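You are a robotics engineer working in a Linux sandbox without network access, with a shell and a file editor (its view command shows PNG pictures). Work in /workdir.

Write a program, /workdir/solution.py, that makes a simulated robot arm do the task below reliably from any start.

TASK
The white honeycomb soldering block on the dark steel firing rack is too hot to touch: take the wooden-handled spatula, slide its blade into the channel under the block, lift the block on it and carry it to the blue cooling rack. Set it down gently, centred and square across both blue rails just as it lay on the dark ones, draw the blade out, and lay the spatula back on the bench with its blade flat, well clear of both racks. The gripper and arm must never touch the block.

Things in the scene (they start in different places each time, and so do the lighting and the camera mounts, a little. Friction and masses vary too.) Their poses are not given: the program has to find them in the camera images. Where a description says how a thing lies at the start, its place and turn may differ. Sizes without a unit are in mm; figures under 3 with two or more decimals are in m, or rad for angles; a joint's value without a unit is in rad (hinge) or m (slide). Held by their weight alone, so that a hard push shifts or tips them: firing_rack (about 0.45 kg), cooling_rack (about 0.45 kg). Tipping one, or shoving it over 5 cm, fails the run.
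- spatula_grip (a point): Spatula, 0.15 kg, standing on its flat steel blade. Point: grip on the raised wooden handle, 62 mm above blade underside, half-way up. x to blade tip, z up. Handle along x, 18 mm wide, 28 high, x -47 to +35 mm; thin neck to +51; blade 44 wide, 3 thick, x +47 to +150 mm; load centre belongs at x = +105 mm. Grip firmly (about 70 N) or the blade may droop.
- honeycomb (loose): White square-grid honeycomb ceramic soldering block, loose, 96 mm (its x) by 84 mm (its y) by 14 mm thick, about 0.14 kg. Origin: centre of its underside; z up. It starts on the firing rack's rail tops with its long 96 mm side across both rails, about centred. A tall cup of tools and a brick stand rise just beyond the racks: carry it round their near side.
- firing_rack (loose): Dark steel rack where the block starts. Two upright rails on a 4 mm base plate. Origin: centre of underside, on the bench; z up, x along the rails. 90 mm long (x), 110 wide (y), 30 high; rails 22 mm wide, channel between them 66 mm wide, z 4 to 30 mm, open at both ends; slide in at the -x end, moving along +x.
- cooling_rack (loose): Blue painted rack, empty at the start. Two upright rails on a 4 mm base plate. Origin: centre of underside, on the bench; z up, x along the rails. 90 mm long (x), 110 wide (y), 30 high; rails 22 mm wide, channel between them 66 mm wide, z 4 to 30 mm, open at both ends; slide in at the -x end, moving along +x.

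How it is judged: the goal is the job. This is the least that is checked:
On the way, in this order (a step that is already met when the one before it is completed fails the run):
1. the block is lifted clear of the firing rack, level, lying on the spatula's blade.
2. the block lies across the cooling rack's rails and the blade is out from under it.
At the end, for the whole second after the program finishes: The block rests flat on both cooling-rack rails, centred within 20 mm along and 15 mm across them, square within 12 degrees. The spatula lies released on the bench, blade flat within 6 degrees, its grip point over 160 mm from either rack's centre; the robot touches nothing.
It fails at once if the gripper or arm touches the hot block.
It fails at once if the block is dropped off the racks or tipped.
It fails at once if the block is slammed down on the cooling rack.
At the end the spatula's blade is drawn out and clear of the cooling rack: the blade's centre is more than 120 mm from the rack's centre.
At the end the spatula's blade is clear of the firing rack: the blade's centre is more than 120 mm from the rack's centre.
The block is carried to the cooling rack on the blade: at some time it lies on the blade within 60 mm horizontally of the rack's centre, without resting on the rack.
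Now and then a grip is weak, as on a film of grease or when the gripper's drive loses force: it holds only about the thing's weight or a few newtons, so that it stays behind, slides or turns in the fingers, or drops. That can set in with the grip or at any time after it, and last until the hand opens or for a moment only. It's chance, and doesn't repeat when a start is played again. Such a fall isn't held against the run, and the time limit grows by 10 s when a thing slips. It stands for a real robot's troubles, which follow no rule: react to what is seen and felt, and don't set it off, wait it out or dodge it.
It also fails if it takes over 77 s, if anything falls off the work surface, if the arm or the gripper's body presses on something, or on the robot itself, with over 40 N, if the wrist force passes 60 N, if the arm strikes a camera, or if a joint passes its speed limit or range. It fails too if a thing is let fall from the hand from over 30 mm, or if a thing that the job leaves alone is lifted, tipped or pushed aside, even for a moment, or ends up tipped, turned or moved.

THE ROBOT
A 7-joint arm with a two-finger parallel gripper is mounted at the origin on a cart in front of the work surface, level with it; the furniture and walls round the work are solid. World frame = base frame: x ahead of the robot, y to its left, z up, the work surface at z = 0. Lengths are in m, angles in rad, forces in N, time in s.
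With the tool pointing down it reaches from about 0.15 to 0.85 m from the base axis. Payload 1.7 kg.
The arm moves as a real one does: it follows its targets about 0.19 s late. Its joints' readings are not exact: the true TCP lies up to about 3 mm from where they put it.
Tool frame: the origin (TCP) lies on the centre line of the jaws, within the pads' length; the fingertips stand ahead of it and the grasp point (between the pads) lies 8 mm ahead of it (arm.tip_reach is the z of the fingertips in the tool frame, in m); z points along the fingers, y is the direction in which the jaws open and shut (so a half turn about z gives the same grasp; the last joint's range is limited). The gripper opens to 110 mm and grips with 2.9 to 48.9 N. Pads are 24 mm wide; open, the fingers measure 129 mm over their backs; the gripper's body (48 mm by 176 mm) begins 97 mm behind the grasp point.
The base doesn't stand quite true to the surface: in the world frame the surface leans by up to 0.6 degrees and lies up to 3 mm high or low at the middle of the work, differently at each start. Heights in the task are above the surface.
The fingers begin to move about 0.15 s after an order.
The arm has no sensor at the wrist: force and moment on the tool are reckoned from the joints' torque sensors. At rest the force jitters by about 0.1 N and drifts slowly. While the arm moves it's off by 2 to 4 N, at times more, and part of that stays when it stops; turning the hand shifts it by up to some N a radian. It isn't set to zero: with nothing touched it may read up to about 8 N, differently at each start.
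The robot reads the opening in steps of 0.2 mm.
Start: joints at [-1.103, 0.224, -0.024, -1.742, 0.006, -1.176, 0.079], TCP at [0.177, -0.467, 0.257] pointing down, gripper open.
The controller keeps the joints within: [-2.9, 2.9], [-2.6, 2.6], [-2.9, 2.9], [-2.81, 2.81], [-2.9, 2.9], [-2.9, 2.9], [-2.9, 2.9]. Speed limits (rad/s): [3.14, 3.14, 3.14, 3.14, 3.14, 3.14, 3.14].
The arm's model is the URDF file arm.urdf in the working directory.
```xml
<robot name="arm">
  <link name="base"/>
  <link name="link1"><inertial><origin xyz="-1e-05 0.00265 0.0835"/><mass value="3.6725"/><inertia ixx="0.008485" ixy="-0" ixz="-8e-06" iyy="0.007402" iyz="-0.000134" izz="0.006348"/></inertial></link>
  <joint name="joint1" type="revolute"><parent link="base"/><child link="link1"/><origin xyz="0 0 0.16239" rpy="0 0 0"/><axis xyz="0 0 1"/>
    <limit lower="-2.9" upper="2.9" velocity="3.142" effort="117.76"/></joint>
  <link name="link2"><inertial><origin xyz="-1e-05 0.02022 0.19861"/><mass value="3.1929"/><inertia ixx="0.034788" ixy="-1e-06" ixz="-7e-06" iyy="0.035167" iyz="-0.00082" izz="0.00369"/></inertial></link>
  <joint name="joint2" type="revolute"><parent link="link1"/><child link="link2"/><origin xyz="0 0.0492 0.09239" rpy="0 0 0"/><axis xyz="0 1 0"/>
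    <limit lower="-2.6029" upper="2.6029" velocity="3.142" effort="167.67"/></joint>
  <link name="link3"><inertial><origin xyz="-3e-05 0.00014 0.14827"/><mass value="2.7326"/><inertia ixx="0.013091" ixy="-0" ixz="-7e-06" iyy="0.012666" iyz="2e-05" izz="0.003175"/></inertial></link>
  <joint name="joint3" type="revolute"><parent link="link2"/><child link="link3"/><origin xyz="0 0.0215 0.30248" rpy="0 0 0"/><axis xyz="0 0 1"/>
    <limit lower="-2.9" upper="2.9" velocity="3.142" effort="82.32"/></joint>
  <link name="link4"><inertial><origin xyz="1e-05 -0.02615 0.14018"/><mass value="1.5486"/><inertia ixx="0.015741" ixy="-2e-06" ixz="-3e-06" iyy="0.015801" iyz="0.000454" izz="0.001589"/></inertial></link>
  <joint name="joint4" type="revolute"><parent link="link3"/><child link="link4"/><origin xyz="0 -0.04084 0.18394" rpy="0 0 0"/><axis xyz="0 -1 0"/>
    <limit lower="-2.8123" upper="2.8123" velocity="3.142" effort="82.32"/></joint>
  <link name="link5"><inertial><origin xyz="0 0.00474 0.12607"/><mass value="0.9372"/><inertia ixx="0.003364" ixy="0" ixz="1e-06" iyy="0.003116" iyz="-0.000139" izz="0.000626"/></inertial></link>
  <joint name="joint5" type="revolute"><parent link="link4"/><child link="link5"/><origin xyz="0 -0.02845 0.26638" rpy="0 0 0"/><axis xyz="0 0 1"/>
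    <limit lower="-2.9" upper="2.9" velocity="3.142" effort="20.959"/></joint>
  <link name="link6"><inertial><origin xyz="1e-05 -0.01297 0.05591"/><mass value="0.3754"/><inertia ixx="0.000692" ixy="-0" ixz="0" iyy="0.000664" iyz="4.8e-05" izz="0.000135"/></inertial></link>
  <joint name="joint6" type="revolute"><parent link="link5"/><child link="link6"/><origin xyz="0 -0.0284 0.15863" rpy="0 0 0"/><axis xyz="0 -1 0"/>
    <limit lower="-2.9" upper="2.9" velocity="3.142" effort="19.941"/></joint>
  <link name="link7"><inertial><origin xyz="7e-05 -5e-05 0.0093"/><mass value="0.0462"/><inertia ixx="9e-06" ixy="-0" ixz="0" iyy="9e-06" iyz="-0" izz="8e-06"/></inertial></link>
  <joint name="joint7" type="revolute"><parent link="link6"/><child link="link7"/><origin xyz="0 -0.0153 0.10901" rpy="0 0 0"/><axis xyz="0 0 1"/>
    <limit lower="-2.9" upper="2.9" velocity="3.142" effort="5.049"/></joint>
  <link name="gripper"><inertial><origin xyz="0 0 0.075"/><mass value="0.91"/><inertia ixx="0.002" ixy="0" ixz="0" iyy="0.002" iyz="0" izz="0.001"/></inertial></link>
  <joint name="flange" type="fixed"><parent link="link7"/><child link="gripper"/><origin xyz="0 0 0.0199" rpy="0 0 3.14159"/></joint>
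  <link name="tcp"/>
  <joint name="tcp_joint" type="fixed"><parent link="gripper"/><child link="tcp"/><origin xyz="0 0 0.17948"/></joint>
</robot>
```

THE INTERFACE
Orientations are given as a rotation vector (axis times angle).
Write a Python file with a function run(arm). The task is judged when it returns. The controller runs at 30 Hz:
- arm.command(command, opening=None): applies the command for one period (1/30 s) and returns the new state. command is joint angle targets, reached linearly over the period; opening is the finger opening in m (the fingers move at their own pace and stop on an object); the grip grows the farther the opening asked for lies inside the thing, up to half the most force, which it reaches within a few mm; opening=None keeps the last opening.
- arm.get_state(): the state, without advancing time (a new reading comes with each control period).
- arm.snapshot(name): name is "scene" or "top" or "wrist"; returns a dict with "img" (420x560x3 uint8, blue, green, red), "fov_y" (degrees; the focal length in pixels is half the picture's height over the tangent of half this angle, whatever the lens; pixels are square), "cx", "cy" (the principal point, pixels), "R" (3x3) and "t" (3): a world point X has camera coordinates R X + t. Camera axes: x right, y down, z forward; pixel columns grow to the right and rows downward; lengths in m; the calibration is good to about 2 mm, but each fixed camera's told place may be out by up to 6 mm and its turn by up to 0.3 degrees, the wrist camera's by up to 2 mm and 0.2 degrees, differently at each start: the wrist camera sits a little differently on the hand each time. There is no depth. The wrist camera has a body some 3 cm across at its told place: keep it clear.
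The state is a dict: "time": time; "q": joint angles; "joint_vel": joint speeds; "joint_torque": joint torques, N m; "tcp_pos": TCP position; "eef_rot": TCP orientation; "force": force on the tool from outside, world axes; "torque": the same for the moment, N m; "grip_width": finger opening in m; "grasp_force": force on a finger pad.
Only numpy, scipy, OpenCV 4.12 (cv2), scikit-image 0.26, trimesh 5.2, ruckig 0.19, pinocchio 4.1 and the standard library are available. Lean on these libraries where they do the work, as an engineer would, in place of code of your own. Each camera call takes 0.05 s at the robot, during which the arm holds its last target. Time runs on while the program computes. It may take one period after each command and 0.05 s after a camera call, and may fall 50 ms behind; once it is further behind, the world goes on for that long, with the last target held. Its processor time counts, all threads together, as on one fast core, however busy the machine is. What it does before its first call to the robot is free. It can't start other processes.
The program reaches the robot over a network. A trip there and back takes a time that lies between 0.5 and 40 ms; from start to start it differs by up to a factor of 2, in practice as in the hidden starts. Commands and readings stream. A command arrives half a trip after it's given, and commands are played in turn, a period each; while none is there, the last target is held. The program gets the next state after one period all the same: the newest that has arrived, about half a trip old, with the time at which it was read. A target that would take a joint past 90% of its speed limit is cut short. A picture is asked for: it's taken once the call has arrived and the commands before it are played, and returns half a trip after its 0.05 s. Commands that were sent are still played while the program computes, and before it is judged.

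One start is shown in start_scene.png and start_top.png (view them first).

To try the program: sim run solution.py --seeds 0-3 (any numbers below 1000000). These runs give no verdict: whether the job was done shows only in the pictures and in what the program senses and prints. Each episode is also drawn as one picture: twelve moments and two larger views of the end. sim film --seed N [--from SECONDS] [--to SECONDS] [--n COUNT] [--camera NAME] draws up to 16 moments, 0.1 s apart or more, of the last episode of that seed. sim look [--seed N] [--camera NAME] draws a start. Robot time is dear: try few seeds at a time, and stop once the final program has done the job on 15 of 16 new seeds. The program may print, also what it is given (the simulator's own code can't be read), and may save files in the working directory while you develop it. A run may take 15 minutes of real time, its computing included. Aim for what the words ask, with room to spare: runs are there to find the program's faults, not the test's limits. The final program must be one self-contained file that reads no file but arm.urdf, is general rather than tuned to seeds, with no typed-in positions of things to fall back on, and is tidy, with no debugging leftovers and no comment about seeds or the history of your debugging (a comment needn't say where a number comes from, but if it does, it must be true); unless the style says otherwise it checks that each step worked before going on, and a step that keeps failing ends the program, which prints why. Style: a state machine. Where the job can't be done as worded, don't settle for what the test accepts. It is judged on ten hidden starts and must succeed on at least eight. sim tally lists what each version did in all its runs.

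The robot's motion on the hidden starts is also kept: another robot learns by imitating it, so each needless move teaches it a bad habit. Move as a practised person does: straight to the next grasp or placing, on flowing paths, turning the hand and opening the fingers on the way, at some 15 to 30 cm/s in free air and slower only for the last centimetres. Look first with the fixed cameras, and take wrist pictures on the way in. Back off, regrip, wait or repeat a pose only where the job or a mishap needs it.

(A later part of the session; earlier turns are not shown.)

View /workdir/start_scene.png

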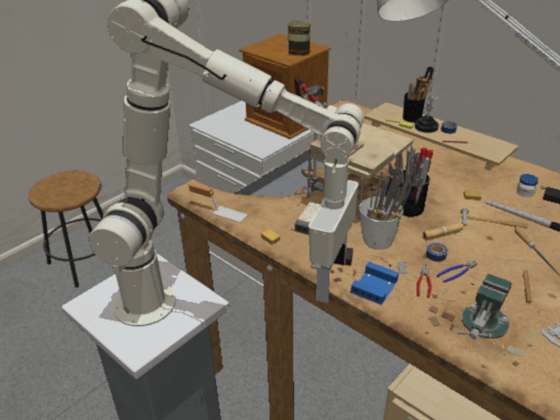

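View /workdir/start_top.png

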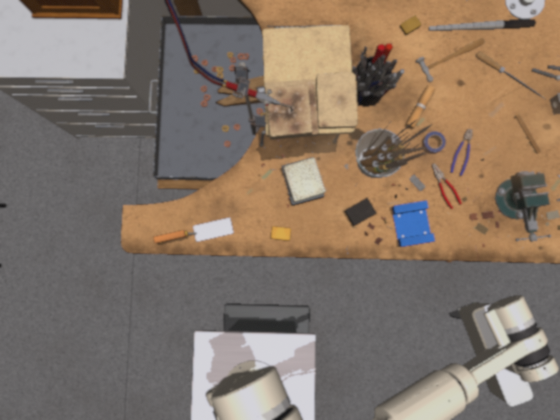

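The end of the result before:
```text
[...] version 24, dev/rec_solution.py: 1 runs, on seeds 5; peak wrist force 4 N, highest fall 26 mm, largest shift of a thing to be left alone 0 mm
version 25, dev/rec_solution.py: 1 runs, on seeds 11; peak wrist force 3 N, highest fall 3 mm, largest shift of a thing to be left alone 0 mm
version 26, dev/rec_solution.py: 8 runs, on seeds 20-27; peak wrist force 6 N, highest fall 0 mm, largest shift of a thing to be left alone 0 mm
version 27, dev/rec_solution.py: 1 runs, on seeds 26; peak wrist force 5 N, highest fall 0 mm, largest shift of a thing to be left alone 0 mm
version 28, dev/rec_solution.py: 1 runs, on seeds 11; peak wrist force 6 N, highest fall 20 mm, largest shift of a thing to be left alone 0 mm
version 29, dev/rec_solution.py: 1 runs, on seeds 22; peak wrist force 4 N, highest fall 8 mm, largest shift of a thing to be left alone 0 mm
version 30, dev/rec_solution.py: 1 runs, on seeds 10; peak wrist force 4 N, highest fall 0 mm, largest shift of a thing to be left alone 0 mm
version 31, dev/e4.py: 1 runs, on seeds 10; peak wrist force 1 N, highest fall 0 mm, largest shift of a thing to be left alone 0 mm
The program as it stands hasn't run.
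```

```bash
cd /workdir && sed -n 330,750p solution.py
```

```text
        # Both are nearly square, so their outlines decide which side is the longer.
        guesses = sorted((frame(x, y, like[2, 3], yaw + k * np.pi / 2) for k in range(4)),
                         key=lambda pose: pose[:3, 0] @ like[:3, 0])[2:]
        fitter = self.view.fit_block if name == "block" else self.view.fit_rack
        return levelled(min((fitter(guess, doubt, 4) for guess in guesses),
                            key=lambda fit: fit.scatter).pose)

    def handle_contrast(self, spatula):
        """How much redder than its surroundings the place of a spatula's handle is."""
        x, y = np.meshgrid(np.arange(-145, -72, 4), [-22, 0, 22])
        _, green, red = self.colours(apply(spatula, MM * np.dstack([x, y, np.full(x.shape, 70)])))
        left, middle, right = np.median(red / green, axis=1)
        return middle - max(left, right)

    def forget_spatula(self, spatula):
        x, y = self.cells_in(spatula)
        self.occupied[(x > -130 * MM) & (x < 55 * MM) & (abs(y) < 32 * MM)] = False

    def near_edge(self, a, b):
        """The x of the bench's near edge between two places."""
        between = (self.xy[0, :, 1] - a[1, 3]) * (self.xy[0, :, 1] - b[1, 3]) <= 0
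        return self.xy[np.argmax(self.occupied[:, between].mean(1) < 0.5), 0, 0]

    def free_run(self, rack, longest):
        """How far the bench is free in line with a rack's channel, before its mouth."""
        x, y = self.cells_in(rack)
        before = -x - RACK_END
        in_the_way = self.occupied & (before > 16 * MM) & (abs(y) < BLADE_WIDTH / 2 + 8 * MM)
        return np.min(before[in_the_way], initial=longest)

    def free_spot(self, spatula, load, block):
        """The nearest place to lay the spatula down, by preference in line with it.

        A loaded blade had better go forward, deeper under its load; an empty one back, so that
        a hanging tip trails, and with its handle well away from the block.
        """
        yaw = coords(spatula)[3]
        x, y = self.cells_in(spatula)
        outside = self.stencil(BLADE_LENGTH, BLADE_WIDTH, yaw, BLADE_CENTRE[0, 3])
        if load is None:
            offset = relative(spatula @ GRIP_POINT, block)
            too_hot = np.hypot(x - offset[0, 3], y - offset[1, 3]) < 110 * MM
            cost = np.hypot(np.maximum(-x, 4 * x), 2.5 * y) + too_hot
        else:
            outside = np.minimum(outside, self.stencil(*self.LOOKS["block"][1:3], yaw, load[0, 3]))
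            cost = np.hypot(np.maximum(x, -4 * x), 2.5 * y)
        footprint = (outside < 8 * MM).astype(np.uint8)
        cost[cv2.dilate(self.occupied.astype(np.uint8), footprint) > 0] = np.inf
        best = np.unravel_index(cost.argmin(), cost.shape)
        return spatula @ frame(x[best], y[best])


# ---------------------------------------------------------------- motion

class Hand:
    """Moves the hand along smooth paths.

    The hand's frame is the TCP's turned over, so that z points up the fingers and x to the
    wrist camera's side. An aim runs along each path and the arm is sent a moving average of it,
    so one move flows into the next.
    """

    TURN_OVER = frame(roll=np.pi)
    WINDOW = np.hanning(14)[1:-1] / np.hanning(14).sum()
    METRES_PER_UNIT = np.array([1, 1, 1, 0.25, 0.25, 0.25])

    def __init__(self, arm, model):
        self.arm, self.model, self.data = arm, model, model.createData()
        self.tcp = model.getFrameId("tcp")
        self.state = arm.get_state()
        self.joints = np.array(self.state["q"])
        self.elbow = self.joints[2]
        self.opening = None
        self.force_baseline = np.array(self.state["force"])
        self.aims = deque([coords(self.pose)] * len(self.WINDOW), len(self.WINDOW))

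    def forward(self, joints):
        pin.framesForwardKinematics(self.model, self.data, np.asarray(joints))
        return self.data.oMf[self.tcp].homogeneous @ self.TURN_OVER

    def inverse(self, pose):
        joints = self.joints.copy()
        for _ in range(3):
            now = self.forward(joints)
            error = np.r_[pose[:3, 3] - now[:3, 3], pin.log3(pose[:3, :3] @ now[:3, :3].T),
                          self.elbow - joints[2]]
            jacobian = pin.computeFrameJacobian(self.model, self.data, joints, self.tcp,
                                                pin.LOCAL_WORLD_ALIGNED)
            joints += np.linalg.solve(np.vstack([jacobian, np.eye(7)[2]]), error)
        in_range = np.abs(joints) < self.model.upperPositionLimit - 0.05
        slow_enough = np.abs(joints - self.joints) < 0.8 * self.model.velocityLimit * PERIOD
        if not (in_range & slow_enough).all():
            raise Failure("the arm cannot reach the pose it needs")
        return joints

    @property
    def pose(self):
        """Where the hand is now."""
        return self.forward(self.state["q"])

    @property
    def aim(self):
        """Where the hand is bound for."""
        return frame(*self.aims[-1])

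    @property
    def push(self):
        """The size of any fresh force on the hand."""
        return np.linalg.norm(self.state["force"] - self.force_baseline)

    def is_within(self, tolerance):
        miss = (coords(self.pose) - self.aims[-1]) * self.METRES_PER_UNIT
        return np.linalg.norm(miss) < tolerance

    def path(self, poses, speed):
        """The aims, a period apart, along the Bezier curve with these control poses."""
        controls = np.array([self.aims[-1]] + [coords(pose) for pose in poses])
        curve = BPoly(controls[:, None], [0, 1])
        u = np.linspace(0, 1, 60)
        lengths = np.linalg.norm(np.diff(curve(u), axis=0) * self.METRES_PER_UNIT, axis=1)
        along = np.r_[0, np.cumsum(lengths)]
        count = max(1, round(along[-1] / (speed * PERIOD)))
        return curve(np.interp(np.linspace(0, along[-1], count + 1)[1:], along, u))

    def step(self, aim=None):
        self.aims.append(self.aims[-1] if aim is None else aim)
        self.joints = self.inverse(frame(*(self.WINDOW @ np.array(self.aims))))
        self.state = self.arm.command(self.joints, self.opening)
        self.force_baseline += 0.02 * (self.state["force"] - self.force_baseline)

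    def dwell(self, seconds):
        """Hold the arm still for a moment without giving up the path."""
        for _ in range(round(seconds / PERIOD)):
            self.state = self.arm.command(self.joints, self.opening)

    def halt(self, run_on):
        """Drop the rest of the path, and all but the share `run_on` of the arm's lag."""
        self.joints = self.state["q"] + run_on * (self.joints - self.state["q"])
        self.aims.extend([coords(self.forward(self.joints))] * len(self.WINDOW))
        self.force_baseline = np.array(self.state["force"])


class Scoop:
    """The blade's way in and out of a channel.

    It slides in tip down, so that its heel clears whatever lies `gap` before the mouth, and
    levels off once the heel is past. Slope and height leave equal room to that obstacle, to the
    block above and to the plate below.
    """

    LONGEST_GAP = 105 * MM
    LEVEL_HEIGHT = (PLATE_TOP + LOADING_HEIGHT) / 2

    def __init__(self, gap, obstacle_height):
        self.depth = min(BLADE_LENGTH + 10 * MM - gap, 75 * MM)
        play, excess = LOADING_HEIGHT - PLATE_TOP, obstacle_height - LOADING_HEIGHT
        room = (play * gap - excess * self.depth) / (2 * (gap + self.depth))
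        self.pitch = np.arctan((excess + 2 * room) / gap)
        self.mouth_height = LOADING_HEIGHT - room

    def sloping(self, rack, depth):
        """The spatula on the slope, with its tip `depth` past the mouth."""
        mouth = rack @ frame(-RACK_END, 0, self.mouth_height, pitch=self.pitch)
        return mouth @ frame(depth - BLADE_TIP)

    def gate(self, rack):
        return raised(self.sloping(rack, -45 * MM), 14 * MM)

    def mouth(self, rack):
        return self.sloping(rack, -22 * MM)

    def bend(self, rack):
        return self.sloping(rack, self.depth)


# ---------------------------------------------------------------- the job

FREE_SPEED, CARRY_SPEED, NEAR_SPEED, TOUCH_SPEED = 0.28, 0.2, 0.11, 0.025

# The hand takes the handle's front part, which shortens the load's lever, and leans back so
# that the wrist camera sees the whole blade.
PINCH = GRIP_POINT @ frame(x=12 * MM)
GRASP = PINCH @ frame(pitch=-25 * DEG) @ frame(z=2 * MM)
READY_OPENING, FULL_OPENING = 46 * MM, 110 * MM
FIRM_GRIP = 22.5  # N
BUMP = 14.0  # N

# Heights of the blade's underside.
LIFT_HEIGHT = 64 * MM
ARRIVAL_HEIGHT = 44 * MM
TRAVEL_HEIGHT = 60 * MM
VIEWING_HEIGHT = 90 * MM

LANE_INSET = 90 * MM  # from the bench's near edge
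MOST_VISITS = 6


class Job:
    """The state machine: each state is a method that returns the next state.

    look > reach > survey > take > approach > scoop > lift > carry > lower > withdraw >
    put_back > survey > verify. A mishap in any state leads to recover, and from there back to
    survey, which picks the job up from where things then lie.
    """

    def __init__(self, arm, model):
        self.arm = arm
        self.hand = Hand(arm, model)
        self.wrist = View(arm.snapshot("wrist"))
        self.mount = relative(self.hand.pose, self.wrist.pose)
        self.bench = None
        self.at = {}  # poses of "spatula", "block", "firing" and "cooling"
        self.on_map = {}  # the same, as the top camera first saw them
        self.unsure = {"spatula", "block", "cooling"}  # yet to be measured by the wrist camera
        self.scoops = {}
        self.lane = None
        self.home = None  # where the spatula is laid back
        self.source = "firing"  # the rack the block lies on or was last lifted from
        self.holding = False
        self.held = np.linalg.inv(GRASP)  # the spatula in the hand's frame
        self.load = None  # the block in the spatula's frame, while it lies on the blade
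        self.cues = []  # (condition, action): each done once, on the move

    def run(self):
        visits = Counter()
        state = self.look
        while state:
            visits[state] += 1
            if visits[state] > MOST_VISITS:
                raise Failure(f"the step '{state.__name__}' keeps failing")
            try:
                state = state()
            except Mishap as mishap:
                print(f"{self.hand.state['time']:.1f} s, {state.__name__}: {mishap}")
                state = self.recover

    # ---- moving; poses are those of the spatula, held or as it would be held

    @property
    def spatula_now(self):
        return self.hand.pose @ self.held

    @property
    def spatula_aim(self):
        return self.hand.aim @ self.held

    def tick(self, aim=None):
        """Let one period pass, feeling for trouble and acting on any cue that is due."""
        self.hand.step(aim)
        if self.hand.push > BUMP:
            self.hand.halt(run_on=0.0)
            raise Mishap("the hand met resistance")
        if self.holding and not self.grip_is_firm():
            raise Mishap("the grip gave way")
        for cue in self.cues:
            is_due, action = cue
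            if is_due():
                self.cues.remove(cue)
                action()
                break

    def when(self, condition, action):
        self.cues.append((condition, action))

    def when_near(self, pose, radius, action):
        self.when(lambda: np.linalg.norm((self.spatula_now - pose)[:3, 3]) < radius, action)

    def move(self, *poses, speed):
        to_hand = np.linalg.inv(self.held)
        for aim in self.hand.path([pose @ to_hand for pose in poses], speed):
            self.tick(aim)

    def rise_to(self, height, speed=CARRY_SPEED):
        """Go straight up, if the hand is lower than that."""
        shortfall = height - self.spatula_aim[2, 3]
        if shortfall > 0:
            self.move(raised(self.spatula_aim, shortfall), speed=speed)

    def wait(self, done, seconds=1.5):
        for _ in range(round(seconds / PERIOD)):
            if done():
                break
            self.tick()
        return done()

    def arrive(self, tolerance):
        self.wait(lambda: self.hand.is_within(tolerance))

    def let_go(self):
        self.holding = False
        self.hand.opening = READY_OPENING
        if not self.wait(lambda: self.hand.state["grip_width"] > HANDLE_WIDTH + 6 * MM):
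            raise Failure("the fingers do not open")
        self.held = np.linalg.inv(GRASP)

    def pick_up(self):
        """Start up from the bench, checking on the move that the spatula comes along."""
        start = self.spatula_aim[2, 3]
        self.when(lambda: self.spatula_now[2, 3] > start + 12 * MM, self.check_blade)
        self.rise_to(start + 35 * MM, 0.15)

    def set_down(self, place):
        """Lower the hand until the blade lies nearly flat at a place, or meets resistance."""
        height = self.spatula_aim[2, 3] - place[2, 3]
        self.when(lambda: not self.handle_in_fingers(), self.lose_spatula)
        with suppress(Mishap):
            if height > 25 * MM:
                self.move(raised(place, height), raised(place, 25 * MM), speed=NEAR_SPEED)
            elif distance(self.spatula_aim, place) > 15 * MM:
                self.move(raised(place, height), speed=NEAR_SPEED)
            self.move(raised(place, 2 * MM), speed=TOUCH_SPEED)
            self.arrive(2 * MM)
        self.cues.clear()

    def lose_spatula(self):
        self.hand.halt(run_on=0.0)
        raise Mishap("the spatula has left the fingers")

    # ---- measuring

    def wrist_view(self):
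        """A wrist picture, and the hand's pose when it was taken."""
        view = View(self.arm.snapshot("wrist"))
        hand = view.pose @ np.linalg.inv(self.mount)
        side = self.hand.state["grip_width"] / 2 + 6 * MM
        view.obstructions = [(FINGER, hand @ frame(y=y)) for y in (-side, side)]
        return view, hand

    def in_sight(self, name):
        """Whether the wrist camera has a clear view of a thing, beyond or between the fingers."""
        x, y, z = relative(self.hand.pose @ self.mount, self.at[name])[:3, 3]
        column, row = self.wrist.centre + self.wrist.focal * np.array([x, y]) / z
        return 100 < column < 460 and 60 < row < (290 if name == "spatula" else 190)

    def measure_in_passing(self, name):
        """Measure a thing as it comes into sight, pausing only if the motion spoils the picture."""
        offsets = np.array([0, -10, 10] if name == "spatula" else [0]) * MM

        def attempt():
            return self.measure(name, self.wrist_view()[0], spread(15, 15, 5, 6), offsets)

        def action():
            fit = attempt()
            if not (fit.good and fit.sharp):
                self.hand.dwell(0.2)
                attempt()

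        self.when(lambda: self.in_sight(name), action)

    def measure(self, name, view, doubt, offsets=(0,)):
        """Refine a thing's pose, trying each offset along its x axis as a guess."""
        block = [(BLOCK, self.at["block"])]
        fitter, hidden_by = {"block": (view.fit_block, []), "cooling": (view.fit_rack, block),
                             "spatula": (view.fit_blade, block)}[name]
        fit = max((fitter(self.at[name] @ frame(x), doubt, 32, hidden_by) for x in offsets),
                  key=lambda fit: fit.merit)
        if fit.good:
            self.at[name] = fit.pose if name == "spatula" else levelled(fit.pose)
            self.unsure.discard(name)
            if name == "block":
                self.measure_rack_under_block(view)
        return fit

    def measure_rack_under_block(self, view):
        name = self.rack_under_block()
        if name:
            centred = raised(levelled(self.at["block"]), -RAIL_TOP)
            unmoved = raised(self.at[name], centred[2, 3] - self.at[name][2, 3])
            fit = max((view.fit_rack(guess, spread(5, 5, 0.3, 3), 12, [(BLOCK, self.at["block"])])
                       for guess in (centred, unmoved)), key=lambda fit: fit.merit)
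            self.at[name] = levelled(fit.pose) if fit.good else unmoved
            self.unsure.discard(name)

    def inspect(self, name):
        """Measure a thing from here; failing that from above, searching wider as need be."""
        offsets = np.array([0, -15, 15, -30, 30]) * MM
        lying_flat, askew = spread(15, 15, 8, 8), spread(15, 15, 15, 10, 10, 10)
        if distance(self.spatula_now, self.at[name]) < 60 * MM:
            if self.measure(name, self.wrist_view()[0], lying_flat, offsets).good:
                return True
        self.rise_to(TRAVEL_HEIGHT)
        for height, opening in ((VIEWING_HEIGHT, READY_OPENING), (2 * VIEWING_HEIGHT, FULL_OPENING)):
            x, y, _, yaw, _, _ = coords(self.at[name])
            self.hand.opening = opening
            self.move(frame(min(x, self.lane + 50 * MM), y, height, yaw), speed=FREE_SPEED)
            self.arrive(8 * MM)
            view, _ = self.wrist_view()
            if self.measure(name, view, lying_flat, offsets).good:
                return True
            expected, found = self.at[name], BenchMap(view).find(name, self.at[name])
            for guess, doubt in ((found, lying_flat), (found, askew), (expected, askew)):
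                if guess is not None:
                    self.at[name] = guess
                    if self.measure(name, view, doubt, offsets).good:
                        return True
        return False

    # ---- checking

    def handle_in_fingers(self):
        return abs(self.hand.state["grip_width"] - HANDLE_WIDTH) < 2 * MM

    def grip_is_firm(self):
        return self.handle_in_fingers() and self.hand.state["grasp_force"] > FIRM_GRIP

    def block_as_expected(self, spatula):
        return self.at["block"] if self.load is None else spatula @ self.load

    def check_blade(self, give=4 * MM):
        """See that the spatula has kept its place in the fingers; returns the view and its pose."""
        view, hand = self.wrist_view()
        expected = hand @ self.held
        fit = view.fit_blade(expected, spread(1, 1, 1, 0.5, 2), 12,
                             [(BLOCK, self.block_as_expected(expected))], PINCH)
        if not fit.good or np.linalg.norm((fit.pose - expected)[:3, 3]) > give:
            raise Mishap("the spatula has shifted in the fingers")
        self.held, self.at["spatula"] = relative(hand, fit.pose), fit.pose
        return view, fit.pose

    def check_block(self, give=4 * MM):
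        """Check the blade and measure the block above it; returns its pose on the spatula."""
```

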